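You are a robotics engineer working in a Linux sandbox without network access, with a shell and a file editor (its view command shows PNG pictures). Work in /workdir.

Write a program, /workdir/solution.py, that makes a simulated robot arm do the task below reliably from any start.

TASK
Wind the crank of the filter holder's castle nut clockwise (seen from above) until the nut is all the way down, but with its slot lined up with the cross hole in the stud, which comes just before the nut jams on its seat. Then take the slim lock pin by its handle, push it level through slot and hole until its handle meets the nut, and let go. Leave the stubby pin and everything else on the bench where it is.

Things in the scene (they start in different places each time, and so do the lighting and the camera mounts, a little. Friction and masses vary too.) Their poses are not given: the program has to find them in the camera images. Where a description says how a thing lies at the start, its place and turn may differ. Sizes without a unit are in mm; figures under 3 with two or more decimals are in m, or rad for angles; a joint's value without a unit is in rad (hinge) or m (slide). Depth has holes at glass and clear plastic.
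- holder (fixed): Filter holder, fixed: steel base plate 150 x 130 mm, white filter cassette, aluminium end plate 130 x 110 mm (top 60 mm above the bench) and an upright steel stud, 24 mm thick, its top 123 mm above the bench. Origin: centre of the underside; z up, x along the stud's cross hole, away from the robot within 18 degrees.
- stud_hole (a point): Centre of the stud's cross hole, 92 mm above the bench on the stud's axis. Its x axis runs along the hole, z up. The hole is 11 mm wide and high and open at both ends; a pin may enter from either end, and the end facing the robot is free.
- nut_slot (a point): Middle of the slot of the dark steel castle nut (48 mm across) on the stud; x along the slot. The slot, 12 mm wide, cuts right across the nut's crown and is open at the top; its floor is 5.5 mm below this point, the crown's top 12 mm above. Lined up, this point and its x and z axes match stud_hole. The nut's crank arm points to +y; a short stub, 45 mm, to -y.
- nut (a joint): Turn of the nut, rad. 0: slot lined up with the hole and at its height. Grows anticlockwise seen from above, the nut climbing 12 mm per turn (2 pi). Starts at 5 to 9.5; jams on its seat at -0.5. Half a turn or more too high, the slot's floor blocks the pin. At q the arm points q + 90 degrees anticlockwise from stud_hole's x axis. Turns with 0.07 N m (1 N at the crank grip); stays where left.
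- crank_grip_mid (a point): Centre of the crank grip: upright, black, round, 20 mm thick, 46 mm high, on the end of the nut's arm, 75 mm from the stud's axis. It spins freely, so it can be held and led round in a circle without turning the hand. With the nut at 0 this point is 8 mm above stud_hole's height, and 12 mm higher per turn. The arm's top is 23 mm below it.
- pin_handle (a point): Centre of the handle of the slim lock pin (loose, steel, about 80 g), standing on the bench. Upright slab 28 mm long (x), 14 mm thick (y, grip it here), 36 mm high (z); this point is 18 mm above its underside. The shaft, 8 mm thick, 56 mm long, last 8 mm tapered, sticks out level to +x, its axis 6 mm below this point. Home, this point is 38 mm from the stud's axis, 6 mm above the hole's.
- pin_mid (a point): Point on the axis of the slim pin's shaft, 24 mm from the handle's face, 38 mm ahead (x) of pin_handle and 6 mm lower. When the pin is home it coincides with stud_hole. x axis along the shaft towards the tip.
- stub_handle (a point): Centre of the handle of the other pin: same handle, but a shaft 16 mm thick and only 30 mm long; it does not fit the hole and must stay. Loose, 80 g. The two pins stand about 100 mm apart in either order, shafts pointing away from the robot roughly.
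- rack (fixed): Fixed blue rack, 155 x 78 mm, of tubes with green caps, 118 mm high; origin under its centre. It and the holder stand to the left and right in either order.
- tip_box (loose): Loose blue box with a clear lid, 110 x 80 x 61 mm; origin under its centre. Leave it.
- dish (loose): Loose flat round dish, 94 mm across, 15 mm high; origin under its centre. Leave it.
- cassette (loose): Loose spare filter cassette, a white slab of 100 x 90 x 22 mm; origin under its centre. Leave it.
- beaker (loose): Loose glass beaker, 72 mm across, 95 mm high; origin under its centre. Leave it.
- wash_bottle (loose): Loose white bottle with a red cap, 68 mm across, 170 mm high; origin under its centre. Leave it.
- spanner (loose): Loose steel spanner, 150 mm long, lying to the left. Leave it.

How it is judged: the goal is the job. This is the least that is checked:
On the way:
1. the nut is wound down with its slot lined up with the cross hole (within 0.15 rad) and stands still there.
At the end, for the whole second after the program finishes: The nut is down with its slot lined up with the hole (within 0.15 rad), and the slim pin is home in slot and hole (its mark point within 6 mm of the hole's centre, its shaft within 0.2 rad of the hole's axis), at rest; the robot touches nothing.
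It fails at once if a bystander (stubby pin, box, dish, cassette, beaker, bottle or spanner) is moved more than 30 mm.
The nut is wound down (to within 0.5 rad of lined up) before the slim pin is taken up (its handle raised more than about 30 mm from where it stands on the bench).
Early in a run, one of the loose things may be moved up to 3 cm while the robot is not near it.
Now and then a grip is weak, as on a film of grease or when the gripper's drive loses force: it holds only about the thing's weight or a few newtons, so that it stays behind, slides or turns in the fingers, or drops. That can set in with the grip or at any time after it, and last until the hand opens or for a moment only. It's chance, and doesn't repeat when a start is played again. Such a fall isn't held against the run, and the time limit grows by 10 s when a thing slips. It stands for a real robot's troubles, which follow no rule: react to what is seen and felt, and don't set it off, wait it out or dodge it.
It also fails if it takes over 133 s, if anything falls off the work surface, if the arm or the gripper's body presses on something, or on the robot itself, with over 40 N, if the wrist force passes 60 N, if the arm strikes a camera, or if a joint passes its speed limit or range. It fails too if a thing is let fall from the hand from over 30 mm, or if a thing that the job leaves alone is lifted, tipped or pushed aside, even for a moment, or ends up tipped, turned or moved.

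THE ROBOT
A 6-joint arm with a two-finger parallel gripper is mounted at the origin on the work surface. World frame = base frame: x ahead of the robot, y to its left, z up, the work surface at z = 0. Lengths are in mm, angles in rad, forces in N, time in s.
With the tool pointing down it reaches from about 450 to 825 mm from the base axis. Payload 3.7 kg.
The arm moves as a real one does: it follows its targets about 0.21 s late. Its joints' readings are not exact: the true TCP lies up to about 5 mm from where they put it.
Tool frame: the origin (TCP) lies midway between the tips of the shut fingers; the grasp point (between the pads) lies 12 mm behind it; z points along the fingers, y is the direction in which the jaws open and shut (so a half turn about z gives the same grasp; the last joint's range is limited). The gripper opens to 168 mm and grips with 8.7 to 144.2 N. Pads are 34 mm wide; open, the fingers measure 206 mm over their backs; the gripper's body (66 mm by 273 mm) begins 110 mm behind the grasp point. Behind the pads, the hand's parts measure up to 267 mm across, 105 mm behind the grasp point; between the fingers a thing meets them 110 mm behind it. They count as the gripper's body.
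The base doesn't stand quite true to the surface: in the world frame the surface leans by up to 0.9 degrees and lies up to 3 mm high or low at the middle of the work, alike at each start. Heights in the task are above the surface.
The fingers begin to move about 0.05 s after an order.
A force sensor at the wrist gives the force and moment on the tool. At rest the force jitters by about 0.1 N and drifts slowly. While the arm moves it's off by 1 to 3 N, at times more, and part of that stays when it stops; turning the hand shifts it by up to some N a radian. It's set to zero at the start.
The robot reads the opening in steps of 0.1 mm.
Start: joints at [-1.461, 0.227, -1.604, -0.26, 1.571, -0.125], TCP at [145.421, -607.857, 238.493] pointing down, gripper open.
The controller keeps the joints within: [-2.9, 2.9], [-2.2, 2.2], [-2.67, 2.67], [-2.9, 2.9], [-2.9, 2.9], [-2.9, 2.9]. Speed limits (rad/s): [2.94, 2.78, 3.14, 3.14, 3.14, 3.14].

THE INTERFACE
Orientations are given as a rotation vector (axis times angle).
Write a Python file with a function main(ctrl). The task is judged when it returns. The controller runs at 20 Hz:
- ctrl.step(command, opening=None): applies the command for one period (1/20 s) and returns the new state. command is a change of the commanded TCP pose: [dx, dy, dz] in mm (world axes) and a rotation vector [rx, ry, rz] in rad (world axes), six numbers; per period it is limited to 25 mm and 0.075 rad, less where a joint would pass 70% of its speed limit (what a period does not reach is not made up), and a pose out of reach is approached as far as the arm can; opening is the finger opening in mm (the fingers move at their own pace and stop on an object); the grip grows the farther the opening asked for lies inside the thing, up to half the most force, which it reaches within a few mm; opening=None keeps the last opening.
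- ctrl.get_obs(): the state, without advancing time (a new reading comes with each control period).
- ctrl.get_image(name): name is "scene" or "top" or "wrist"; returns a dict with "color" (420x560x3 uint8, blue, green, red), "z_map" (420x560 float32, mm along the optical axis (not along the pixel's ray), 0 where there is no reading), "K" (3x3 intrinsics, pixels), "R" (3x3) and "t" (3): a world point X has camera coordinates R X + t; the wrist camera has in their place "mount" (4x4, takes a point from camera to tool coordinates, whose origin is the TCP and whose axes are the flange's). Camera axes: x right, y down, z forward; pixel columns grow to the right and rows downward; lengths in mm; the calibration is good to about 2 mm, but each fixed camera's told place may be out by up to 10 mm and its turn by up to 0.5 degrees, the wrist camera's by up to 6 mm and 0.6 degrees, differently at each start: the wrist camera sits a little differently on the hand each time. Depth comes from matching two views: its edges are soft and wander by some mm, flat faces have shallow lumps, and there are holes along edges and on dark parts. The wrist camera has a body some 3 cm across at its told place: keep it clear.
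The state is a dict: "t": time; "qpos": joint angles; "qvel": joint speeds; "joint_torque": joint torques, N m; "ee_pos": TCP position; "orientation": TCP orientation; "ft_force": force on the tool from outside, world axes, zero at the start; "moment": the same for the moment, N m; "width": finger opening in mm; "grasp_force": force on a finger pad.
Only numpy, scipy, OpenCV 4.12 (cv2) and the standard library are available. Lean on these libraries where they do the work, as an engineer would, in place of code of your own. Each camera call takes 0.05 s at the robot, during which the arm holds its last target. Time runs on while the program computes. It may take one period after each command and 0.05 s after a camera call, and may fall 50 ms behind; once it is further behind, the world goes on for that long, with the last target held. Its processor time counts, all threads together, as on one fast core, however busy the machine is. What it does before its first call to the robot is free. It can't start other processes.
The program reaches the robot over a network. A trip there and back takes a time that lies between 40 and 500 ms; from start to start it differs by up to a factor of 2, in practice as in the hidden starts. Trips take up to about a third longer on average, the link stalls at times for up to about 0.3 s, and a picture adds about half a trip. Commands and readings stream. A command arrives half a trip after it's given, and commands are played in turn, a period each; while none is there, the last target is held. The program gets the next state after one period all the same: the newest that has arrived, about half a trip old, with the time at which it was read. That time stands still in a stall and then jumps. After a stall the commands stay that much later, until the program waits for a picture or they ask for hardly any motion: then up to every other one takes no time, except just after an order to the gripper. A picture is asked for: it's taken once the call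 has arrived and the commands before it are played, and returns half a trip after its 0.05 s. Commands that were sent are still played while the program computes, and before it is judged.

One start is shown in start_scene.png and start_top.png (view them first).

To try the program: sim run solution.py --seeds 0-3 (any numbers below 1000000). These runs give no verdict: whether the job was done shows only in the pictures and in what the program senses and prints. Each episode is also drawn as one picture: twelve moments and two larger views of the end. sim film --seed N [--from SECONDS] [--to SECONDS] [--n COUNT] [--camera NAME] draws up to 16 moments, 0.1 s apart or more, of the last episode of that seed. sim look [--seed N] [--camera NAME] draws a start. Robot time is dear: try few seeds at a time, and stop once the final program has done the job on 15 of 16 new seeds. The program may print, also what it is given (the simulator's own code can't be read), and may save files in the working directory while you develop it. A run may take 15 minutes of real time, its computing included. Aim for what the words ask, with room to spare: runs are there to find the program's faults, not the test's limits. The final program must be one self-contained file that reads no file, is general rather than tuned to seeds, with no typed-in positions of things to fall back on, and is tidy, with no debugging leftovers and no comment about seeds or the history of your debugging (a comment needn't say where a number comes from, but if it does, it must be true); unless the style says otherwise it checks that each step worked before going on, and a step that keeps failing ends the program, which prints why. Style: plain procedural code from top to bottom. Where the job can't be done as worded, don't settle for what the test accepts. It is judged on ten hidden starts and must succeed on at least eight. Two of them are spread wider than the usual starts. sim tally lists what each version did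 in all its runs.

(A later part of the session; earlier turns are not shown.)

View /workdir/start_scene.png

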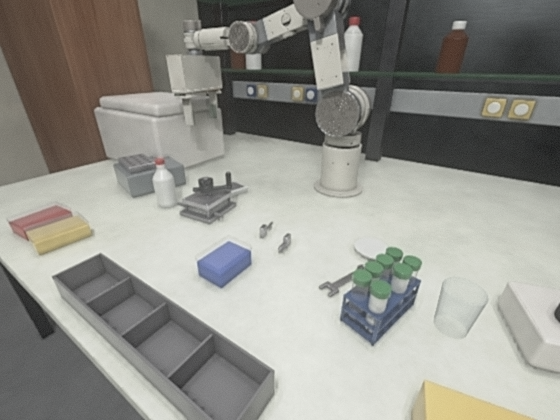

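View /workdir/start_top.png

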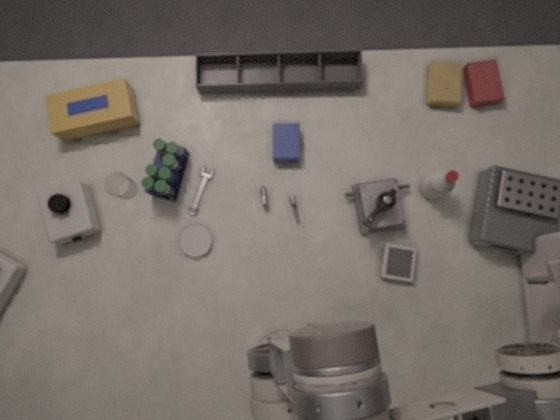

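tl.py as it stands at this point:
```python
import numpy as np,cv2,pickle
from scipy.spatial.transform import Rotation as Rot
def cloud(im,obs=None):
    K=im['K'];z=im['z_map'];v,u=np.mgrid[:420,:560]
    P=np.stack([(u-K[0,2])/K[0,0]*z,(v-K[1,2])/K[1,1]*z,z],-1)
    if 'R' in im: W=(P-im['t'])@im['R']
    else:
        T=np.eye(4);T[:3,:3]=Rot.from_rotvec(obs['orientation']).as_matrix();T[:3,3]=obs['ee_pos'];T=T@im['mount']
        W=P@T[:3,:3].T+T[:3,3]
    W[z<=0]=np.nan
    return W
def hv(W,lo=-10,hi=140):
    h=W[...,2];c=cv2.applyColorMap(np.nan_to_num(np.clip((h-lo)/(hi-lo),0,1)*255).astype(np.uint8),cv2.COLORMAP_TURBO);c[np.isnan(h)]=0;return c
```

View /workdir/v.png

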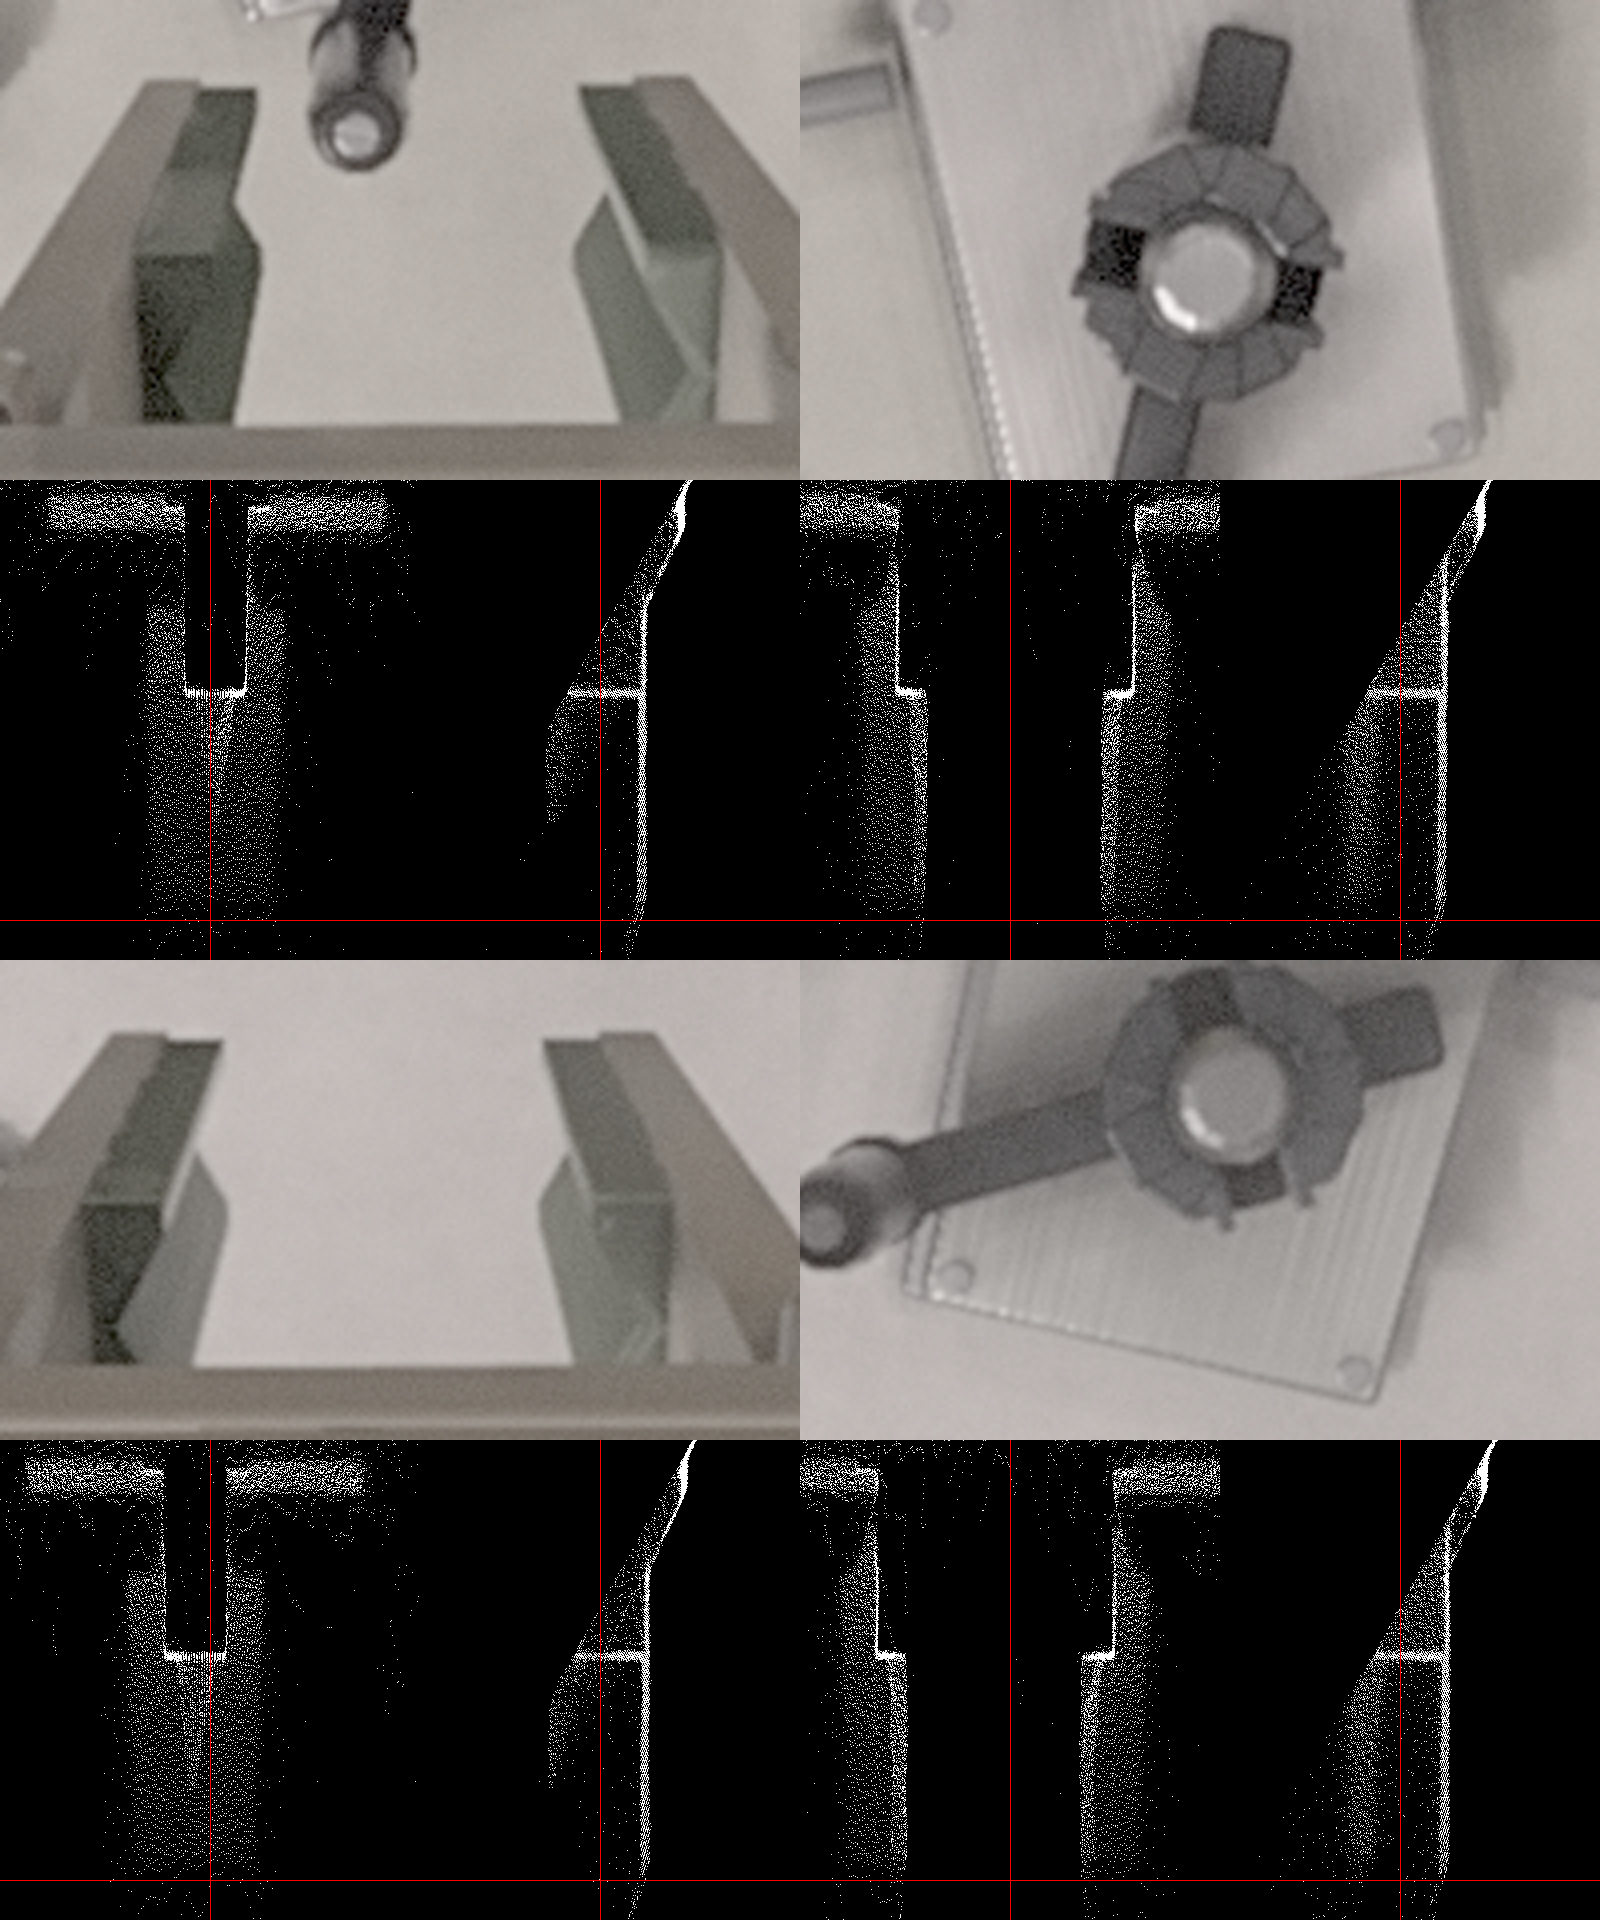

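```bash
cd /workdir; cat > e1.py <<'E'
from tl import *
import glob
from scipy import ndimage as ndi
from scipy.optimize import least_squares
np.set_printoptions(precision=2,suppress=True,linewidth=200)
def plane(P,tols):
    A=np.c_[P[:,:2],np.ones(len(P))];c=np.array([0,0,np.median(P[:,2])])
    for t in tols:
        m=abs(A@c-P[:,2])<t;c=np.linalg.lstsq(A[m],P[m,2],rcond=None)[0]
    return c,np.std((A@c-P[:,2])[m])
def holder(W,c0):
    ok=W[...,2]<15
    c,s=plane(W[ok][::11],(10,4,2))
    H=W[...,2]-W[...,:2]@c[:2]-c[2]
    r=np.linalg.norm(W[...,:2]-c0,axis=-1)
    hp=np.median(H[(r<60)&(abs(H-60)<6)])
    m=(abs(H-hp)<3)&(r<110)
    m=cv2.morphologyEx(m.astype(np.uint8),cv2.MORPH_OPEN,np.ones((2,2)))>0
    low=ndi.binary_dilation(H<hp-15,iterations=4);high=ndi.binary_dilation(H>hp+8,iterations=4)
    f=ndi.binary_closing(m,iterations=2)
    e=m&~ndi.binary_erosion(f)&low&~high
    E=W[e][:,:2]
    (cx,cy),(w,h),a=cv2.minAreaRect(W[m][:,:2].astype(np.float32));a=np.radians(a)+(np.pi/2 if w<h else 0)
    if np.cos(a)*cx+np.sin(a)*cy<0:a-=np.pi
    def res(x):
        d=E-x[:2];u=d@[np.cos(x[2]),np.sin(x[2])];v=d@[-np.sin(x[2]),np.cos(x[2])]
        return np.maximum(abs(u)-x[3],abs(v)-x[4])
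    x=least_squares(res,[cx,cy,a,65,55],loss='soft_l1').x
    r=np.linalg.norm(W[...,:2]-x[:2],axis=-1);H=H-hp+60
    nut=W[(r<30)&(H>105)][:,:2]
    g=(abs(r-75)<14)&(H>110)&(H<150);gt=np.percentile(H[g],80);G=W[g&(H>gt-4)][:,:2].mean(0)
    ang=np.arctan2(*(G-x[:2])[::-1])
    arm=W[(r>30)&(r<60)&(abs(H-(gt-46))<4)][:,:2]-x[:2];arm=arm[arm@(G-x[:2])>0]
    print('tilt',np.degrees(c[:2]),'sd %.2f'%s,'z0 %.1f hp %.1f'%(c@[*x[:2],1],hp),'c',x[:2],'yaw %.2f'%np.degrees(x[2]),x[3:],'nut',nut.mean(0)-x[:2],'stud %.1f'%np.median(H[r<6]),'R %.1f gt %.1f ang %.2f arm %.2f'%(np.linalg.norm(G-x[:2]),gt,np.degrees(ang),np.degrees(np.arctan2(*arm.mean(0)[::-1]))),'q %.2f'%((ang-x[2]-np.pi/2)%(2*np.pi)+2*np.pi),'qh %.2f'%((gt-123)/12*2*np.pi))
for f in sorted(glob.glob('data/a_*')):
    D=pickle.load(open(f,'rb'));c0=np.array([float(a) for a in f[:-4].split('_')[1:]])
    for t,im,o in D:
        if t[0]=='h' or t in('o50',):
            print(t,end=' ');holder(cloud(im,o),c0)
    for t,im,o in D[1:]:
        P=cloud(im,{'orientation':np.zeros(3),'ee_pos':np.zeros(3)}).reshape(-1,3);w=o['width']/2
        out=[]
        for s in(1,-1):
            y=s*P[:,1]-w
            fr=P[(abs(P[:,0]-12)<8)&(P[:,2]>-55)&(P[:,2]<-15)&(y>9)&(y<14)]
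            inn=P[(abs(P[:,0]-3)<5)&(abs(P[:,2]+82)<10)&(abs(y-9)<9)]
            led=P[(abs(P[:,0]-3)<5)&(abs(P[:,2]+65)<6)&(abs(y-4)<8)]
            out+=[np.median(fr[:,0]),np.median(inn[:,1])-s*w,np.median(led[:,2])]
        print(t,w*2,np.array(out))
E
python3 e1.py 2>&1 | grep -v -i warn
```

```text
h230 Traceback (most recent call last):
  File "/workdir/e1.py", line 39, in <module>
    print(t,end=' ');holder(cloud(im,o),c0)
                     ~~~~~~^^^^^^^^^^^^^^^^
  File "/workdir/e1.py", line 28, in holder
    x=least_squares(res,[cx,cy,a,65,55],loss='soft_l1').x
      ~~~~~~~~~~~~~^^^^^^^^^^^^^^^^^^^^^^^^^^^^^^^^^^^^
    return func(*args, **kwargs)
    raise ValueError("Residuals are not finite in the initial point.")
ValueError: Residuals are not finite in the initial point.
```

```bash
cd /workdir; sed -i 's/np.ones((2,2)))>0/np.ones((3,3)))>0/' e1.py; python3 e1.py 2>&1 | grep -v -i warn
```

```text
h230 tilt [-0.15  0.19] sd 0.82 z0 2.4 hp 60.0 c [ 435.81 -242.01] yaw -16.95 [62.52 52.48] nut [-6.72  3.5 ] stud 123.3 R 73.1 gt 137.9 ang 138.42 arm 138.97 q 7.42 qh 7.80
h165 tilt [-0.19  0.22] sd 0.77 z0 2.0 hp 60.0 c [ 435.5 -242.8] yaw -17.14 [62.88 53.03] nut [-6.56  3.35] stud 123.2 R 72.6 gt 137.8 ang 138.77 arm 139.46 q 7.43 qh 7.76
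h165+ tilt [-0.83 -0.12] sd 0.77 z0 2.5 hp 60.0 c [ 437.1  -248.88] yaw -17.13 [62.89 52.69] nut [-0.07 -0.45] stud 315.3 R 72.8 gt 137.9 ang 137.66 arm 138.70 q 7.41 qh 7.82
h165- tilt [ 0.18 -0.42] sd 0.77 z0 2.3 hp 60.0 c [ 441.06 -240.88] yaw -16.82 [63.04 52.77] nut [ 4.86 11.09] stud 123.0 R 74.0 gt 137.9 ang 139.37 arm 138.35 q 7.44 qh 7.78
o50 tilt [-0.16  0.19] sd 0.77 z0 2.4 hp 60.0 c [ 435.54 -243.51] yaw -17.03 [62.91 52.77] nut [ 0.61 -0.13] stud 123.1 R 72.8 gt 138.2 ang 139.70 arm 138.40 q 7.45 qh 7.96
w0 168.046 [ 12.72  10.54 -64.2   12.27  -7.34 -65.57]
h230 168.046 [ 12.63  10.49 -64.18  12.03  -7.33 -65.81]
h165 168.046 [ 12.8   10.59 -64.26  12.14  -7.5  -65.74]
h165+ 168.046 [ 12.74  10.44 -64.18  12.14  -7.21 -65.7 ]
h165- 168.046 [ 12.76  10.58 -64.32  12.16  -7.34 -65.78]
shut 0.438 [ 12.5   10.19 -64.65  12.55  -7.09 -64.77]
o50 49.931999999999995 [ 12.47  10.48 -64.51  12.52  -7.27 -65.13]
pin0 100.01 [ 12.46  10.65 -64.57  12.45  -7.29 -65.44]
pinlow0 100.01 [ 12.5   10.4  -64.43  12.26  -7.36 -65.48]
pin1 100.01 [ 12.4   10.48 -64.57  12.38  -7.22 -65.43]
pinlow1 100.01 [ 12.51  10.56 -64.47  12.42  -7.21 -65.39]
h230 tilt [-0.63  0.05] sd 0.82 z0 -2.3 hp 60.0 c [587.15 311.67] yaw 14.81 [62.67 52.56] nut [1.22 0.23] stud 123.3 R 73.5 gt 136.8 ang 134.67 arm 134.54 q 6.80 qh 7.23
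h165 tilt [-0.7   0.02] sd 0.78 z0 -3.0 hp 60.1 c [587.73 311.1 ] yaw 15.06 [62.87 52.89] nut [0.77 0.1 ] stud 123.1 R 72.8 gt 136.8 ang 134.52 arm 135.00 q 6.80 qh 7.21
h165+ tilt [-0.55 -0.25] sd 0.78 z0 -2.1 hp 60.1 c [590.48 303.43] yaw 15.05 [62.92 52.77] nut [-2.87  6.04] stud 123.4 R 68.1 gt 137.1 ang 132.26 arm 134.83 q 6.76 qh 7.39
h165- tilt [-0.37  0.16] sd 0.78 z0 -2.1 hp 60.0 c [595.29 314.7 ] yaw 14.88 [63.   52.92] nut [-11.32  17.24] stud 123.2 R 72.5 gt 136.5 ang 135.28 arm 135.71 q 6.81 qh 7.05
o50 tilt [-0.63  0.05] sd 0.78 z0 -2.2 hp 60.0 c [588.09 311.14] yaw 14.98 [62.91 52.95] nut [ 0.95 -0.02] stud 123.4 R 72.4 gt 136.8 ang 135.65 arm 135.22 q 6.82 qh 7.25
w0 168.046 [ 13.58   4.81 -64.07  12.1  -13.26 -64.01]
h230 168.046 [ 13.5    4.66 -64.04  12.06 -13.29 -64.09]
h165 168.046 [ 13.48   4.65 -64.06  12.13 -13.24 -63.93]
h165+ 168.046 [ 13.55   4.73 -64.15  12.2  -13.26 -63.97]
h165- 168.046 [ 13.38   4.75 -64.02  12.09 -13.37 -63.89]
shut 0.438 [ 13.48   4.62 -64.    12.26 -12.63 -63.92]
o50 49.931999999999995 [ 13.59   5.02 -64.01  12.25 -12.9  -63.91]
pin0 100.01 [ 13.48   4.63 -64.03  12.3  -13.1  -64.1 ]
pinlow0 100.01 [ 13.37   4.56 -64.09  12.21 -13.1  -64.1 ]
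pin1 100.01 [ 13.29   4.67 -64.12  12.05 -13.16 -64.05]
pinlow1 100.01 [ 13.4    4.55 -63.98  12.04 -13.14 -64.02]
```

```bash
cd /workdir; cat > e2.py <<'E'
from tl import *
import glob
from scipy.optimize import least_squares
np.set_printoptions(precision=3,suppress=True,linewidth=200)
Q=[];P=[]
for f in sorted(glob.glob('data/a_*')):
    D=pickle.load(open(f,'rb'))
    for t,im,o in D: Q.append(o['qpos']);P.append(o['ee_pos'])
    for t,im,o in D[1:5]:
        T=cloud(im,{'orientation':np.zeros(3),'ee_pos':np.zeros(3)}).reshape(-1,3);w=o['width']/2;out=[]
        for s in(1,-1):
            y=s*(T[:,1]-(1.6 if '441' in f else -4.3))-w
            fr=T[(abs(T[:,0]-12.5)<2.5)&(T[:,2]>-80)&(T[:,2]<-10)&(y>11)&(y<16)]
            out.append(np.degrees(np.polyfit(fr[:,2],fr[:,0],1)[0]))
        print(t,out)
Q=np.array(Q);P=np.array(P)
print(np.c_[Q,P][::2])
r=P[:,0]*np.cos(Q[:,0])+P[:,1]*np.sin(Q[:,0]);print(-P[:,0]*np.sin(Q[:,0])+P[:,1]*np.cos(Q[:,0]))
def fk(x,a,b): return x[0]+x[2]*np.sin(a)+x[3]*np.sin(a-b+x[4]), x[1]+x[2]*np.cos(a)+x[3]*np.cos(a-b+x[4])
s=least_squares(lambda x:np.r_[fk(x,Q[:,1],Q[:,2])[0]-r,fk(x,Q[:,1],Q[:,2])[1]-P[:,2]],[0,0,400,400,0]);print(s.x,s.fun.std())
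for a in np.arange(-.4,.4,.05):print(np.array(fk(s.x,a,-2.67)))
E
python3 e2.py
```

```text
w0 [np.float64(-0.056661827832788156), np.float64(0.09692211160555067)]
h230 [np.float64(-0.23025816731615548), np.float64(-0.35255891373053355)]
h165 [np.float64(-0.06441967023205844), np.float64(0.07355467853033129)]
h165+ [np.float64(-0.0012757136066226095), np.float64(-0.07690766223343909)]
w0 [np.float64(0.06063112789115208), np.float64(-0.4845717287791589)]
h230 [np.float64(0.010687757666226162), np.float64(-0.38219284184480484)]
h165 [np.float64(0.07203047327381673), np.float64(-0.3248709865063787)]
h165+ [np.float64(0.1667614273384185), np.float64(-0.5355388153525007)]
[[  -1.461    0.227   -1.605   -0.26     1.571   -0.125  145.37  -607.413  237.973]
 [  -0.666   -0.269   -2.115   -0.276    1.571   -0.171  406.064 -219.771  230.485]
 [  -0.733   -0.05    -2.152   -0.531    1.572   -1.738  419.871 -272.412  165.524]
 [  -0.678   -0.285   -2.341   -0.487    1.571   -0.183  379.695 -205.425  165.53 ]
 [  -0.172    0.121   -1.974   -0.526    1.571   -0.141  558.169  -18.012  165.589]
 [  -0.374   -0.434   -2.431   -0.427    1.57    -0.2    388.146  -68.777  165.367]
 [  -1.461    0.227   -1.605   -0.26     1.571   -0.125  145.366 -607.413  237.974]
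 [   0.374    0.17    -1.699   -0.3      1.571   -0.13   528.614  291.227  230.555]
 [   0.319    0.352   -1.68    -0.461    1.572   -1.685  580.423  274.278  165.518]
 [   0.367    0.164   -1.924   -0.518    1.571   -0.137  502.341  276.75   165.533]
 [  -0.053   -0.007   -2.11    -0.534    1.571   -0.153  512.387   50.864  165.61 ]
 [  -0.029   -0.382   -2.402   -0.45     1.571   -0.194  401.264   66.468  165.456]]
[78.    78.    77.999 78.001 78.422 77.616 78.022 78.023 78.041 78.01  77.866 78.027 78.    78.    78.002 78.    78.39  77.614 78.004 78.006 78.031 78.015 77.972 77.972]
[231.171  -4.164 334.144 324.573  -0.001] 0.19750701083936634
[349.765  95.064]
[354.576  89.013]
[359.079  82.729]
[363.262  76.227]
[367.115  69.525]
[370.628  62.639]
[373.792  55.585]
[376.6    48.382]
[379.045  41.048]
[381.12   33.601]
[382.82  26.06]
[384.141  18.443]
[385.079  10.769]
[385.633   3.058]
[385.801  -4.671]
[385.583 -12.398]
```

```bash
cd /workdir; cat > solution.py <<'E'
"""Wind the castle nut down until its slot lines up, then lock it with the slim pin.

Lengths are in mm, angles in rad, forces in N. A pose is a pair (position, Rotation).
"""
import cv2
import numpy as np
from scipy import ndimage
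from scipy.optimize import least_squares
from scipy.spatial.transform import Rotation

DT = 0.05
UP = np.array([0.0, 0.0, 1.0])
POINT_DOWN = Rotation.from_euler("x", np.pi)

# Holder and nut; heights are above the bench, with the nut lined up.
PLATE_TOP = 60.0
HOLE_HEIGHT = 92.0
NUT_RADIUS = 24.0
CRANK_RADIUS = 75.0
GRIP_TOP = 123.0
GRIP_THICKNESS = 20.0
RISE = 12.0 / (2 * np.pi)

# Slim pin.
SHAFT_RADIUS = 4.0
SHAFT_LENGTH = 56.0
HANDLE_TO_TIP = 70.0
TIP_HOME = SHAFT_LENGTH - NUT_RADIUS

# Fingers in the tool frame: their front face, the pads' rear end, the pads' thickness.
FINGER_FRONT = 17.0
PAD_END = -64.5
PAD_THICKNESS = 8.9

VIEW_HEIGHT = 165.0
SET_BACK = 6.0          # the pin is held this far back, so that its handle leads the pads
NUT_TOLERANCE = 0.04
TRIES = 4

# Commanded pose, newest state and the correction to the wrist camera's mount.
arm = {}


class StepFailed(Exception):
    """A step of the job cannot be completed."""


# ---------------------------------------------------------------- geometry

def wrap(angle):
    return (angle + np.pi) % (2 * np.pi) - np.pi


def heading(vector):
    return np.arctan2(vector[1], vector[0])


def along(angle):
    return np.array([np.cos(angle), np.sin(angle), 0.0])


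def hand_down(yaw):
    return Rotation.from_euler("z", yaw) * POINT_DOWN


def to_world(pose, points):
    return points @ pose[1].as_matrix().T + pose[0]


def to_local(pose, points):
    return (points - pose[0]) @ pose[1].as_matrix()


def fit_bench(points):
    """Frame of the bench plane, given points of which most lie on it."""
    points = points[np.abs(points[..., 2]) < 20][::9]
    if len(points) < 300:
        raise StepFailed("the bench is not in view")
    design = np.c_[points[:, :2], np.ones(len(points))]
    plane = np.array([0.0, 0.0, np.median(points[:, 2])])
    for band in (10, 5, 2.5):
        near = np.abs(design @ plane - points[:, 2]) < band
        plane = np.linalg.lstsq(design[near], points[near, 2], rcond=None)[0]
    return UP * plane[2], Rotation.from_rotvec([plane[1], -plane[0], 0.0])


# ---------------------------------------------------------------- motion

def command(ctrl, position, rotation, opening=None):
    """Advance one period towards an absolute pose."""
    change = np.r_[position - arm["position"], (rotation * arm["rotation"].inv()).as_rotvec()]
    arm.update(position=position, rotation=rotation, state=ctrl.step(change, opening))
    return arm["state"]


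def hold(ctrl, seconds, opening=None):
    for _ in range(round(seconds / DT)):
        command(ctrl, arm["position"], arm["rotation"], opening)
    return arm["state"]


def measured_pose():
    return np.array(arm["state"]["ee_pos"]), Rotation.from_rotvec(arm["state"]["orientation"])


def settle(ctrl):
    """Wait until the arm has caught up with its commands and stands still."""
    hold(ctrl, 0.3)
    calm = 0
    for _ in range(50):
        state = hold(ctrl, DT)
        arrived = np.linalg.norm(state["ee_pos"] - arm["position"]) < 2.0
        calm = calm + 1 if arrived and np.abs(state["qvel"]).max() < 0.012 else 0
        if calm == 3:
            return


def ease(seconds):
    """Minimum-jerk progress from 0 to 1, one value a period."""
    t = np.linspace(0, 1, int(np.ceil(seconds / DT)) + 1)[1:]
    return t ** 3 * (10 - 15 * t + 6 * t ** 2)


def move(ctrl, position, rotation=None, speed=100.0, opening=None, max_force=None):
    """Move in a straight line. Returns False if stopped by a force over max_force."""
    start, start_rotation = arm["position"], arm["rotation"]
    turn = np.zeros(3) if rotation is None else (rotation * start_rotation.inv()).as_rotvec()
    rest_force = arm["state"]["ft_force"]
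    seconds = 0.4 + max(np.linalg.norm(position - start) / speed, np.linalg.norm(turn) / 0.6)
    for s in np.r_[ease(seconds), np.ones(12 if max_force else 0)]:
        state = command(ctrl, start + s * (position - start),
                        Rotation.from_rotvec(s * turn) * start_rotation, opening)
        if max_force and np.linalg.norm(state["ft_force"] - rest_force) > max_force:
            touched = np.array(state["ee_pos"])
            for _ in range(6):
                command(ctrl, (arm["position"] + touched) / 2, arm["rotation"])
            return False
    return True


def rise(ctrl, height=VIEW_HEIGHT):
    if arm["position"][2] < height - 1:
        move(ctrl, np.r_[arm["position"][:2], height], speed=120.0)


def wrist_angle(position, yaw):
    """Angle of the last joint with the hand pointing down at this place and heading."""
    state = arm["state"]
    base = state["qpos"][0] + wrap(heading(position) - heading(state["ee_pos"]))
    return wrap(base - yaw)


def travel(ctrl, position, yaw, opening=None):
    """Swing round the base to a hand-down pose, keeping the last joint within its range."""
    start, start_rotation = arm["position"], arm["rotation"]
    start_yaw = heading(start_rotation.as_matrix()[:, 0])
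    sweep = wrap(heading(position) - heading(start))
    turn = sweep + wrist_angle(start, start_yaw) - wrist_angle(position, yaw)
    lean = (start_rotation * hand_down(start_yaw).inv()).as_rotvec()
    radii = np.hypot(*start[:2]), np.hypot(*position[:2])
    for s in ease(0.6 + max(np.linalg.norm(position - start) / 230, abs(turn) / 0.75)):
        point = along(heading(start) + s * sweep) * (radii[0] + s * (radii[1] - radii[0]))
        point[2] = start[2] + s * (position[2] - start[2])
        rotation = Rotation.from_rotvec((1 - s) * lean) * hand_down(start_yaw + s * turn)
        command(ctrl, point, rotation, opening)


def set_fingers(ctrl, opening):
    """Order an opening, wait until the fingers have stopped and return their width."""
    before = arm["state"]["width"]
    widths = []
    for _ in range(60):
        state = hold(ctrl, DT, opening)
        if not widths or state["t"] > widths[-1][0]:
            widths.append((state["t"], state["width"]))
        begun = abs(state["width"] - before) > 1 or len(widths) > 20
        if begun and len(widths) > 4 and abs(widths[-1][1] - widths[-4][1]) < 0.25:
            break
    return arm["state"]["width"]


# ---------------------------------------------------------------- cameras

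def camera_points(image):
    """A point in camera coordinates for each pixel; NaN where there is no reading."""
    depth = np.where(image["z_map"] > 0, image["z_map"], np.nan)
    rows, columns = np.indices(depth.shape)
    k = image["K"]
    return np.dstack([(columns - k[0, 2]) / k[0, 0] * depth, (rows - k[1, 2]) / k[1, 1] * depth, depth])


def off_edges(image):
    """Mask of the pixels that are not smeared across a step in depth."""
    depth = image["z_map"]
    kernel = np.ones((3, 3), np.uint8)
    nearest = cv2.erode(np.where(depth > 0, depth, np.float32(1e4)), kernel)
    return (depth > 0) & (cv2.dilate(depth, kernel) - nearest < 7)


def look(ctrl):
    """Wrist picture, as a world point for each pixel and the mask of the sharp ones."""
    image = ctrl.get_image("wrist")
    arm["state"] = ctrl.get_obs()
    mount = image["mount"]
    points = to_world(arm["mount_fix"], camera_points(image) @ mount[:3, :3].T + mount[:3, 3])
    return to_world(measured_pose(), points), off_edges(image)


def calibrate_wrist_camera(ctrl):
    """Correct the camera's mount so that the open fingers are seen where they are."""
    clouds = []
    for _ in range(3):
        points, _ = look(ctrl)
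        points = to_local(measured_pose(), points)
        clouds.append(points[(np.abs(points[..., 2] + 50) < 55) & (np.abs(points[..., 0] - 8) < 22)])
    points = np.vstack(clouds)
    points = points[np.abs(np.abs(points[:, 1]) - arm["state"]["width"] / 2 - 8) < 22]
    pad_back = arm["state"]["width"] / 2 + PAD_THICKNESS

    def misfit(fix, faces):
        front, inner, end = (Rotation.from_rotvec(fix[3:]).apply(face) + fix[:3] for face in faces)
        return np.r_[front[:, 0] - FINGER_FRONT, np.abs(inner[:, 1]) - pad_back, end[:, 2] - PAD_END]

    fix = np.zeros(6)
    for band in (9.0, 4.0, 2.0):
        x, y, z = (Rotation.from_rotvec(fix[3:]).apply(points) + fix[:3]).T
        y = np.abs(y) - pad_back
        faces = [points[(np.abs(x - FINGER_FRONT) < band) & (np.abs(y - 4.5) < 2.5) & (np.abs(z + 45) < 35)],
                 points[(np.abs(x - 7) < 5) & (np.abs(y) < band) & (np.abs(z + 82) < 10)],
                 points[(np.abs(x - 7) < 5) & (np.abs(y + 3.5) < max(2, band - 2)) & (np.abs(z - PAD_END) < band)]]
        if min(len(face) for face in faces) < 30:
            raise StepFailed("the wrist camera does not see the fingers")
        fix = least_squares(misfit, fix, args=(faces,), loss="soft_l1", f_scale=0.5, x_scale="jac").x
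    arm["mount_fix"] = fix[:3], Rotation.from_rotvec(fix[3:])
    print("camera mount corrected by", fix[:3].round(1), "mm and", np.degrees(fix[3:]).round(2), "degrees")


def survey(ctrl):
    """Rough places of the holder (or None) and of the pin-like things, from the top camera."""
    image = ctrl.get_image("top")
    points = (camera_points(image) - image["t"]) @ image["R"]
    radius = np.hypot(points[..., 0], points[..., 1])
    in_reach = (radius > 330) & (radius < 900) & (points[..., 0] > 150)
    height = to_local(fit_bench(points[in_reach]), points)[..., 2]

    # The holder: something tall amid a ring of end plate, with lower ground beyond it.
    holder, best = None, 0.5
    raised = points[in_reach & (height > 45)][:, :2]
    raised_height = height[in_reach & (height > 45)]
    for centre in points[in_reach & (np.abs(height - 118) < 12)][::4]:
        distance = np.linalg.norm(raised - centre[:2], axis=1)
        ring = raised_height[(distance > 30) & (distance < 52)]
        if len(ring) > 350 and np.mean(raised_height[distance < 18] > 90) > 0.9:
            score = np.mean(np.abs(ring - PLATE_TOP) < 7)
            if score > best:
                holder, best = centre * [1, 1, 0], score

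    # Pins: small blobs as high as a handle, with bare bench round them.
    pins = []
    labels, _ = ndimage.label(in_reach & (height > 15))
    for index, box in enumerate(ndimage.find_objects(labels), 1):
        box = tuple(slice(max(side.start - 4, 0), side.stop + 4) for side in box)
        blob = labels[box] == index
        if 12 < blob.sum() < 160 and 27 < height[box][blob].max() < 52:
            bare = np.mean(height[box][ndimage.binary_dilation(blob, iterations=4) & ~blob] < 15)
            pins.append((bare, points[box][blob].mean(axis=0) * [1, 1, 0]))
    return holder, [place for bare, place in sorted(pins, key=lambda pin: -pin[0]) if bare > 0.6]


# ---------------------------------------------------------------- holder and nut

def fit_holder(points, rough):
    """Frame of the holder from the outline of its end plate."""
    bench = fit_bench(points)
    local = to_local(bench, points)
    height = local[..., 2]
    near = np.linalg.norm(local[..., :2] - rough[:2], axis=-1) < 115
    plate = ndimage.binary_opening(near & (np.abs(height - PLATE_TOP) < 3), np.ones((3, 3)))
    labels, count = ndimage.label(ndimage.binary_dilation(plate))
    plate &= (np.bincount(labels.ravel(), minlength=count + 1) > 1000)[labels]
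    rim = plate & ~ndimage.binary_erosion(ndimage.binary_closing(plate, iterations=2))
    rim &= ndimage.binary_dilation(height < PLATE_TOP - 15, iterations=4)
    rim &= ~ndimage.binary_dilation(height > PLATE_TOP + 8, iterations=5)
    if rim.sum() < 120:
        return None
    outline = local[rim][:, :2]

    def misfit(guess):
        u = (outline - guess[:2]) @ along(guess[2])[:2]
        v = (outline - guess[:2]) @ along(guess[2] + np.pi / 2)[:2]
        return np.maximum(np.abs(u) - 65, np.abs(v) - 55) + guess[3]

    centre, _, angle = cv2.minAreaRect(local[plate][:, :2].astype(np.float32))
    fit = min((least_squares(misfit, [*centre, np.radians(angle + turn), 2.0], loss="soft_l1")
               for turn in (0, 90)), key=lambda result: result.cost)
    if np.median(np.abs(fit.fun)) > 1.2 or abs(fit.x[3] - 2) > 2.5:
        return None
    yaw = fit.x[2] + (np.pi if along(fit.x[2]) @ rough < 0 else 0)
    origin = np.r_[fit.x[:2], np.median(height[plate]) - PLATE_TOP]
    return to_world(bench, origin), bench[1] * Rotation.from_euler("z", yaw)


def fit_nut(points, sharp, holder):
    """Turn of the nut: the crank's direction gives the angle, its height the whole turns."""
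    local = to_local(holder, points[sharp])
    radius, height = np.hypot(local[:, 0], local[:, 1]), local[:, 2]
    grip = local[(np.abs(radius - CRANK_RADIUS) < 12) & (height > GRIP_TOP - 8) & (height < GRIP_TOP + 30)]
    if len(grip) < 25:
        return None
    top = np.percentile(grip[:, 2], 70)
    angle = heading(np.median(grip[grip[:, 2] > top - 3], axis=0))
    crank = local[(radius > 30) & (radius < 62) & (np.abs(height - (top - 46)) < 4)]
    crank = crank[(np.abs(crank @ along(angle + np.pi / 2)) < 13) & (crank @ along(angle) > 0)]
    if len(crank) > 200:
        angle += wrap(heading(crank.mean(axis=0)) - angle) / 2
    by_height = (top - GRIP_TOP) / RISE
    disagreement = wrap(angle - np.pi / 2 - by_height)
    return by_height + disagreement if abs(disagreement) < 2.2 else None


def inspect_holder(ctrl, rough, yaw, calibrate=False):
    """Look at the holder from above; returns its frame and the nut's turn."""
    for attempt in range(TRIES):
        rise(ctrl)
        view_yaw = yaw + 0.3 * attempt * (-1) ** attempt
        place = rough * [1, 1, 0] - 35 * along(view_yaw) + UP * (VIEW_HEIGHT + 10)
        travel(ctrl, place, view_yaw, 168.0 if calibrate else 110.0)
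        settle(ctrl)
        if calibrate and attempt == 0:
            calibrate_wrist_camera(ctrl)
        points, sharp = look(ctrl)
        arm["position"], arm["rotation"] = measured_pose()
        holder = fit_holder(points, rough)
        turn = fit_nut(points, sharp, holder) if holder else None
        if turn is not None:
            print(f"{arm['state']['t']:.1f} s: holder at {holder[0].round(1)}, nut at {turn:.3f} rad")
            return holder, turn
    raise StepFailed("cannot make out the holder and its crank")


def holder_yaw(holder):
    return heading(holder[1].as_matrix()[:, 0])


def crank_point(holder, turn):
    """Where the TCP holds the crank grip at this turn of the nut."""
    return to_world(holder, CRANK_RADIUS * along(turn + np.pi / 2) + UP * (GRIP_TOP - 26 + RISE * turn))


def wind(ctrl, holder, turn):
    """Take the crank grip and lead it round to the lined-up turn, giving way to side forces."""
    rotation = holder[1] * POINT_DOWN
    grip = crank_point(holder, turn)
    move(ctrl, np.r_[grip[:2], arm["position"][2]], rotation, opening=44.0)
    settle(ctrl)
    if not move(ctrl, grip, speed=45.0, max_force=12.0):
        print("touched something on the way down to the crank")
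        return
    rest_force = arm["state"]["ft_force"]
    if abs(set_fingers(ctrl, GRIP_THICKNESS - 1.5) - GRIP_THICKNESS) > 6:
        print("missed the crank")
        set_fingers(ctrl, 44.0)
        return

    ramp = np.sin(np.linspace(0, np.pi, 18)) ** 2
    rates = np.convolve(np.ones(int(abs(turn) / 0.7 / DT) + 8), ramp)
    turns = np.r_[turn * (1 - np.cumsum(rates) / rates.sum()), np.zeros(14)]
    give = np.zeros(3)
    for target in turns:
        state = command(ctrl, crank_point(holder, target) + give, rotation)
        force = state["ft_force"] - rest_force
        outward = along(heading(state["ee_pos"] - give - holder[0]))
        for axis in (outward, UP):
            load = force @ axis
            give = give + 0.01 * (load - np.clip(load, -3, 3)) * axis
        if np.linalg.norm(force) > 30 or np.linalg.norm(give) > 15:
            print("the crank resists")
            break
    set_fingers(ctrl, 44.0)


# ---------------------------------------------------------------- pin

def without_holder(points, holder):
    """The points that do not belong to the holder or its lined-up nut."""
    x, y, z = to_local(holder, points).T
    own = (np.abs(x) < 68) & (np.abs(y) < 58) & (z < PLATE_TOP + 4)
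    own |= (np.abs(x) < 78) & (np.abs(y) < 68) & (z < 16)
    own |= np.hypot(x, y) < NUT_RADIUS + 4
    own |= (np.abs(x) < 16) & (y > -50) & (y < 90) & (z > PLATE_TOP)
    return points[~own]


def fit_pin(blob):
    """Handle (middle of its top), heading and handle width if the blob is the slim pin."""
    flat = blob[:, :2] - blob[:, :2].mean(axis=0)
    axis = np.linalg.eigh(flat.T @ flat)[1][:, 1]
    reach = flat @ axis
    if not 68 < np.ptp(reach) < 98:
        return None
    if np.sum(reach > reach.max() - 22) > np.sum(reach < reach.min() + 22):
        axis, reach = -axis, -reach
    shaft = blob[reach > reach.max() - 42]
    if len(shaft) < 30:
        return None
    spread, axes = np.linalg.eigh(np.cov(shaft[:, :2].T))
    if np.sqrt(spread[0]) > 3.0:
        return None
    yaw = heading(axes[:, 1] * np.sign(axes[:, 1] @ axis))
    reach, side = blob @ along(yaw), blob @ along(yaw + np.pi / 2)
    handle = reach < reach.max() - SHAFT_LENGTH
    if handle.sum() < 60:
        return None
    top = np.percentile(blob[handle, 2], 80)
    handle &= blob[:, 2] > top - 8
    ends, sides = np.percentile(reach[handle], [2, 98]), np.percentile(side[handle], [2, 98])
    if not (14 < np.ptp(ends) < 36 and 6 < np.ptp(sides) < 44):
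        return None
    middle = (ends[0] + 12.5) * along(yaw) + sides.mean() * along(yaw + np.pi / 2) + top * UP
    return middle, yaw, np.ptp(sides) + 3


def see_pin(ctrl, holder):
    """One wrist picture: the slim pin if it is in view, and all the points seen."""
    points, sharp = look(ctrl)
    points = points[sharp]
    points = points[points[:, 2] < arm["position"][2] - 15]
    things = without_holder(points[to_local(fit_bench(points), points)[:, 2] > 6], holder)
    if len(things) == 0:
        return None, points
    cells = ((things[:, :2] - things[:, :2].min(axis=0)) / 2.5).astype(int)
    grid = np.zeros(cells.max(axis=0) + 1, bool)
    grid[tuple(cells.T)] = True
    labels = ndimage.label(ndimage.binary_dilation(grid), np.ones((3, 3)))[0][tuple(cells.T)]
    for label in np.flatnonzero(np.bincount(labels) > 150):
        pin = fit_pin(things[labels == label])
        if pin:
            return pin, points
    return None, points


def find_pin(ctrl, holder, places):
    """Look over the likely places in turn until the slim pin is seen."""
    for place in places:
        rise(ctrl)
        yaw = heading(place)
        travel(ctrl, max(np.hypot(*place[:2]) - 40, 370) * along(yaw) + UP * VIEW_HEIGHT, yaw, 168.0)
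        settle(ctrl)
        pin, _ = see_pin(ctrl, holder)
        if pin:
            return pin
    raise StepFailed("cannot find the slim pin")


def pick_pin(ctrl, holder, pin):
    """Take the pin by its handle and lift it. Returns the TCP's place at the grasp, or None."""
    handle, yaw, width = pin
    above = handle * [1, 1, 0] - 25 * along(yaw) + UP * VIEW_HEIGHT
    travel(ctrl, above, yaw, 70.0)
    move(ctrl, np.r_[above[:2], handle[2] + 45])
    settle(ctrl)
    pin, points = see_pin(ctrl, holder)
    if not pin:
        print("lost sight of the pin")
        return None
    handle, yaw, width = pin
    opening = width + 14

    # Go deep on the handle, but stay above whatever lies under the fingers.
    grasp = handle - SET_BACK * along(yaw)
    x, y, _ = to_local((grasp, hand_down(yaw)), points).T
    under = points[(np.abs(x) < FINGER_FRONT + 1) & (np.abs(np.abs(y) - opening / 2 - 9) < 9), 2]
    grasp[2] = max(handle[2] - 22, (np.percentile(under, 97) if len(under) else holder[0][2]) + 2)
    if grasp[2] > handle[2] - 4:
        raise StepFailed("there is no room for the fingers beside the pin's handle")
    print(f"{arm['state']['t']:.1f} s: pin handle at {handle.round(1)}, heading {yaw:.2f}, {width:.0f} mm wide")

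    move(ctrl, np.r_[grasp[:2], handle[2] + 12], holder[1] * hand_down(yaw - holder_yaw(holder)), opening=opening)
    settle(ctrl)
    if not move(ctrl, grasp, speed=30.0, max_force=10.0):
        print("touched something on the way down to the pin")
        return None
    if set_fingers(ctrl, 6.0) < 9:
        print("missed the pin")
        set_fingers(ctrl, opening)
        return None
    move(ctrl, np.r_[grasp[:2], VIEW_HEIGHT - 15], speed=90.0)
    return grasp


def fit_shaft(points):
    """Tip and direction of the held pin's shaft, from tool-frame points ahead of the fingers."""
    x, y, z = points.T
    points = points[(x > FINGER_FRONT + 8) & (x < 95) & (np.abs(y) < 22) & (np.abs(z) < 60)]
    if len(points) < 80:
        return None
    middle = points.mean(axis=0)
    direction = np.linalg.eigh(np.cov(points.T))[1][:, 2]
    direction *= np.sign(direction[0])
    reach = (points - middle) @ direction
    body = points[(reach < reach.max() - 8) & (reach > reach.max() - SHAFT_LENGTH + 10)]
    if len(body) < 50:
        return None
    side = np.polyfit(body[:, 0], body[:, 1], 1)
    ridge = body[np.abs(body[:, 1] - np.polyval(side, body[:, 0])) < 1.5]
    if len(ridge) < 20:
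        return None
    top = np.polyfit(ridge[:, 0], ridge[:, 2], 1)
    direction = np.array([1, side[0], top[0]]) / np.linalg.norm([1, side[0], top[0]])
    end = points[:, 0].max() + 1.5
    return np.array([end, np.polyval(side, end), np.polyval(top, end) + SHAFT_RADIUS / direction[0]]), direction


def pin_pose(holder, shaft, tip_place, tip_height=HOLE_HEIGHT):
    """Hand pose that lays the shaft along the hole, its tip tip_place beyond the stud's axis."""
    tip, direction = shaft
    rotation = holder[1] * POINT_DOWN * Rotation.align_vectors([[1, 0, 0]], [direction])[0]
    return to_world(holder, np.array([tip_place, 0, tip_height])) - rotation.apply(tip), rotation


def see_shaft(ctrl, holder):
    """One wrist picture: the held pin's shaft (or None) and the holder's frame, refined if in view."""
    settle(ctrl)
    points, sharp = look(ctrl)
    holder = fit_holder(points, holder[0]) or holder
    points = points[sharp]
    points = without_holder(points[points[:, 2] > PLATE_TOP + 8], holder)
    shaft = fit_shaft(to_local(measured_pose(), points)) if arm["state"]["width"] > 9 else None
    return shaft, holder


def insert_pin(ctrl, holder, shaft):
    """Line the held pin up in front of the slot and push it home."""
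    stand_off = -NUT_RADIUS - 10
    for _ in range(TRIES):
        move(ctrl, *pin_pose(holder, shaft, stand_off), speed=70.0)
        shaft, holder = see_shaft(ctrl, holder)
        if not shaft:
            return False
        error = to_local(holder, to_world(measured_pose(), shaft[0])) - [stand_off, 0, HOLE_HEIGHT]
        print(f"{arm['state']['t']:.1f} s: tip off by {error.round(2)}", shaft, holder[0].round(2), holder_yaw(holder))
        if np.abs(error[1:]).max() < 0.8:
            break
    move(ctrl, *pin_pose(holder, shaft, stand_off))
    return move(ctrl, *pin_pose(holder, shaft, TIP_HOME), speed=16.0, max_force=10.0)


def pin_gap(ctrl, holder):
    """How far the pin in the hole is short of home; None if no pin is in the hole."""
    settle(ctrl)
    points, sharp = look(ctrl)
    holder = fit_holder(points, holder[0]) or holder
    x, y, z = to_local(holder, points[sharp]).T
    tip = x[(x > 13) & (x < TIP_HOME + 5) & (np.abs(y) < 4) & (np.abs(z - HOLE_HEIGHT - 4) < 5)]
    return TIP_HOME - tip.max() - 1.5 if len(tip) > 5 else None


# ---------------------------------------------------------------- the job

def do_job(ctrl):
    arm["state"] = ctrl.get_obs()
    arm["position"], arm["rotation"] = measured_pose()
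    arm["mount_fix"] = np.zeros(3), Rotation.identity()

    for _ in range(TRIES):
        rough, pin_places = survey(ctrl)
        if rough is not None and pin_places:
            break
    else:
        raise StepFailed("the top camera does not show the holder and the pins")

    yaw = heading(rough)
    travel(ctrl, rough - 35 * along(yaw) + UP * arm["position"][2], yaw)
    holder, turn = inspect_holder(ctrl, rough, yaw, calibrate=True)
    for _ in range(TRIES):
        wind(ctrl, holder, turn)
        holder, turn = inspect_holder(ctrl, holder[0], holder_yaw(holder))
        if abs(turn) < NUT_TOLERANCE:
            break
    else:
        raise StepFailed(f"the nut stays {turn:.2f} rad from lined up")

    pin = find_pin(ctrl, holder, pin_places)
    pick_pin(ctrl, holder, pin)
    shaft, _ = see_shaft(ctrl, holder)
    print(shaft)
    position, _ = pin_pose(holder, shaft, -NUT_RADIUS - 10)
    travel(ctrl, np.r_[position[:2], arm["position"][2]], holder_yaw(holder))
    print(insert_pin(ctrl, holder, shaft))
    print(pin_gap(ctrl, holder))
    set_fingers(ctrl, 40.0)
    rise(ctrl)
    print(pin_gap(ctrl, holder))


def main(ctrl):
    try:
        do_job(ctrl)
    except StepFailed as reason:
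        print("giving up:", reason)
E
cat > rec.py <<'E'

_main=main
def main(ctrl):
    import pickle,time,types,traceback
    L=[];I=[]
    def step(c,op=None):
        s=ctrl.step(c,op);L.append((arm['position'].copy(),op,s));return s
    def gi(n):
        im=ctrl.get_image(n);I.append((n,im,ctrl.get_obs(),arm.get('mount_fix')));return im
    w=types.SimpleNamespace(step=step,get_image=gi,get_obs=ctrl.get_obs)
    try: _main(w)
    except Exception: traceback.print_exc()
    f='/workdir/data/r_%d.pkl'%(time.time()*10%1e6);print(f)
    pickle.dump((L,I),open(f,'wb'))
E
cat > e3.py <<'E'
import pickle,glob,types,time,numpy as np,solution as S
from solution import *
for f in sorted(glob.glob('data/a_*')):
    D=pickle.load(open(f,'rb'));T={t:(im,o) for t,im,o in D}
    def C(*ts):
        q=list(ts);cur={}
        def gi(n): cur['t']=q.pop(0);return T[cur['t']][0]
        return types.SimpleNamespace(get_image=gi,get_obs=lambda:T[cur['t']][1])
    arm['mount_fix']=np.zeros(3),Rotation.identity()
    t=time.process_time();rough,pins=survey(C('top'));print(rough,pins,time.process_time()-t)
    t=time.process_time();calibrate_wrist_camera(C('h230','h165','h165+'));print(time.process_time()-t)
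    for k in ['h230','h165','h165+','h165-','shut','o50']:
        t=time.process_time();p,s=look(C(k));h=fit_holder(p,rough);print(k,h[0].round(2),h[1].as_euler('zyx',degrees=True).round(2),fit_nut(p,s,h),time.process_time()-t)
    for k in ['h230','h165','pin0','pinlow0','pin1','pinlow1']:
        arm['position']=T[k][1]['ee_pos'];t=time.process_time();print(k,see_pin(C(k),h)[0],time.process_time()-t)
E
OMP_NUM_THREADS=1 OPENBLAS_NUM_THREADS=1 python3 e3.py
```

```text
[ 446.09640737 -245.71778475    0.        ] [array([588.1080655 , -18.46567053,   0.        ]), array([417.63334993, -73.53890415,   0.        ])] 0.47545832999999993
camera mount corrected by [ 4.5 -0.8  0.2] mm and [-0.55  0.07  0.24] degrees
0.1013861610000002
h230 [ 439.15 -245.37    2.29] [-17.22   0.34  -0.32] 7.42797635728198 0.06380300599999988
h165 [ 438.97 -245.57    1.88] [-17.35   0.39  -0.29] 7.433411567795559 0.061512376000000035
h165+ [ 439.53 -245.51    2.32] [-17.41   0.33  -0.34] 7.428573747984655 0.06890763300000002
h165- [ 438.49 -245.22    2.17] [-17.06   0.35  -0.26] 7.4380456158251524 0.06389471499999999
shut [ 438.95 -246.39    2.29] [-17.23   0.35  -0.32] 1.10861782297293 0.0648520749999999
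o50 [ 439.03 -246.42    2.3 ] [-17.28   0.35  -0.33] 7.427574449166321 0.0638346649999999
h230 (array([585.73188633, -43.58826433,  36.26723295]), np.float64(-0.9631693271145687), np.float64(13.147456029763873)) 0.025284709999999988
h165 (array([585.69399712, -44.04698269,  35.50283847]), np.float64(-0.9941741387535631), np.float64(13.826497161419638)) 0.02857334899999997
pin0 (array([586.3711709 , -40.24990457,  36.38826849]), np.float64(-1.019233740689518), np.float64(13.792104753790682)) 0.02459838000000003
pinlow0 (array([585.66941465, -39.18884406,  35.40861386]), np.float64(-1.0079897121071346), np.float64(14.223063186616912)) 0.02488014099999991
pin1 None 0.028655808999999977
pinlow1 None 0.025083469999999997
[588.95361058 322.49560733   0.        ] [array([430.79305707,  71.91696209,   0.        ]), array([542.15361438,  54.22391929,   0.        ]), array([607.87629818, 413.99405134,   0.        ])] 0.46451621199999993
camera mount corrected by [ 3.7  4.5 -0.6] mm and [-0.17  0.13  0.16] degrees
0.09911938200000003
h230 [592.79 308.99  -1.55] [14.66  0.44 -0.04] 6.807728886809559 0.07628751099999986
h165 [593.07 308.54  -2.2 ] [14.83  0.5  -0.06] 6.806602193093043 0.075556701
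h165+ [592.86 308.93  -1.31] [14.9   0.45 -0.06] 6.807715965469624 0.07820469900000004
h165- [592.82 308.56  -1.42] [14.75  0.43 -0.04] 6.825012802293172 0.07246462200000003
shut [593.44 308.48  -1.37] [14.93  0.44 -0.04] 6.809668291449471 0.0665407039999999
o50 [593.53 308.5   -1.37] [14.82  0.44 -0.03] 6.815002104612352 0.07347972200000008
h230 None 0.03653710599999993
h165 None 0.03328905800000026
pin0 (array([574.8175953 ,  27.64745045,  36.03761802]), np.float64(-1.9409327788960347), np.float64(12.146655078594335)) 0.03403597600000019
pinlow0 (array([574.37661141,  27.84227569,  35.05146224]), np.float64(-1.9384034350393358), np.float64(13.202239413366215)) 0.03655480599999983
pin1 (array([572.10538656,  26.52478858,  36.74719197]), np.float64(-1.9331705567614021), np.float64(14.073111778335829)) 0.03583330699999987
pinlow1 (array([568.31430591,  21.71905695,  33.7110394 ]), np.float64(-1.938010420872668), np.float64(11.19201908007426)) 0.034067537000000314
```

```bash
cd /workdir; python3 - <<'E'
s=open('solution.py').read()
s=s.replace('''    if len(crank) > 200:
        angle += wrap(heading(crank.mean(axis=0)) - angle) / 2
''','''    if len(crank) < 100:
        return None
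    angle += wrap(heading(crank.mean(axis=0)) - angle) / 2
''')
s=s.replace("168.0 if calibrate else 110.0","WIDE_OPEN").replace("yaw, 168.0)","yaw, WIDE_OPEN)").replace("VIEW_HEIGHT = 165.0","WIDE_OPEN = 168.0\nVIEW_HEIGHT = 165.0")
s=s.replace('''        state = hold(ctrl, DT)
        arrived = np.linalg.norm(state["ee_pos"] - arm["position"]) < 2.0
''','''        width = arm["state"]["width"]
        state = hold(ctrl, DT)
        arrived = np.linalg.norm(state["ee_pos"] - arm["position"]) < 2.0 and abs(state["width"] - width) < 0.5
''')
open('solution.py','w').write(s)
E
cat solution.py rec.py > dev.py; sim run dev.py --seeds 0
```

```text
seed 0: ran (62.61 s, 0.89 s of it while the program computed)
  peaks (forces smoothed over 0.04 s; joint_speed as a share of its limit): {'wrist_N': 6.01, 'joint_speed': 0.38}
  printed:
    camera mount corrected by [ 4.5 -0.8  0.2] mm and [-0.54  0.06  0.22] degrees
    7.5 s: holder at [ 439.2 -245.7    2.3], nut at 7.431 rad
    29.3 s: holder at [ 439.  -245.9    2.3], nut at -0.019 rad
    37.0 s: pin handle at [585.2 -40.2  36.4], heading -1.00, 14 mm wide
    (array([74.63277603, -0.43148134,  2.48065499]), array([ 0.9999219 , -0.01058828, -0.00663896]))
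    49.2 s: tip off by [ 0.43  0.82 -0.2 ] (array([75.16366954, -0.30253445,  2.80299346]), array([ 0.99998816, -0.00328023,  0.00359408])) [ 438.82 -246.88    2.27] -0.2982309205025238
    51.0 s: tip off by [-0.05 -0.58 -0.13] (array([75.21985329,  0.12866208,  2.89663897]), array([0.99989893, 0.0134073 , 0.00472948])) [ 438.89 -246.97    2.32] -0.30283683688242613
    True
    0.8958525297519984
    3.1190044927890277
    /workdir/data/r_204059.pkl
seed 0 drawn, picture: /workdir/pics/film_7_0.png
1 run
```

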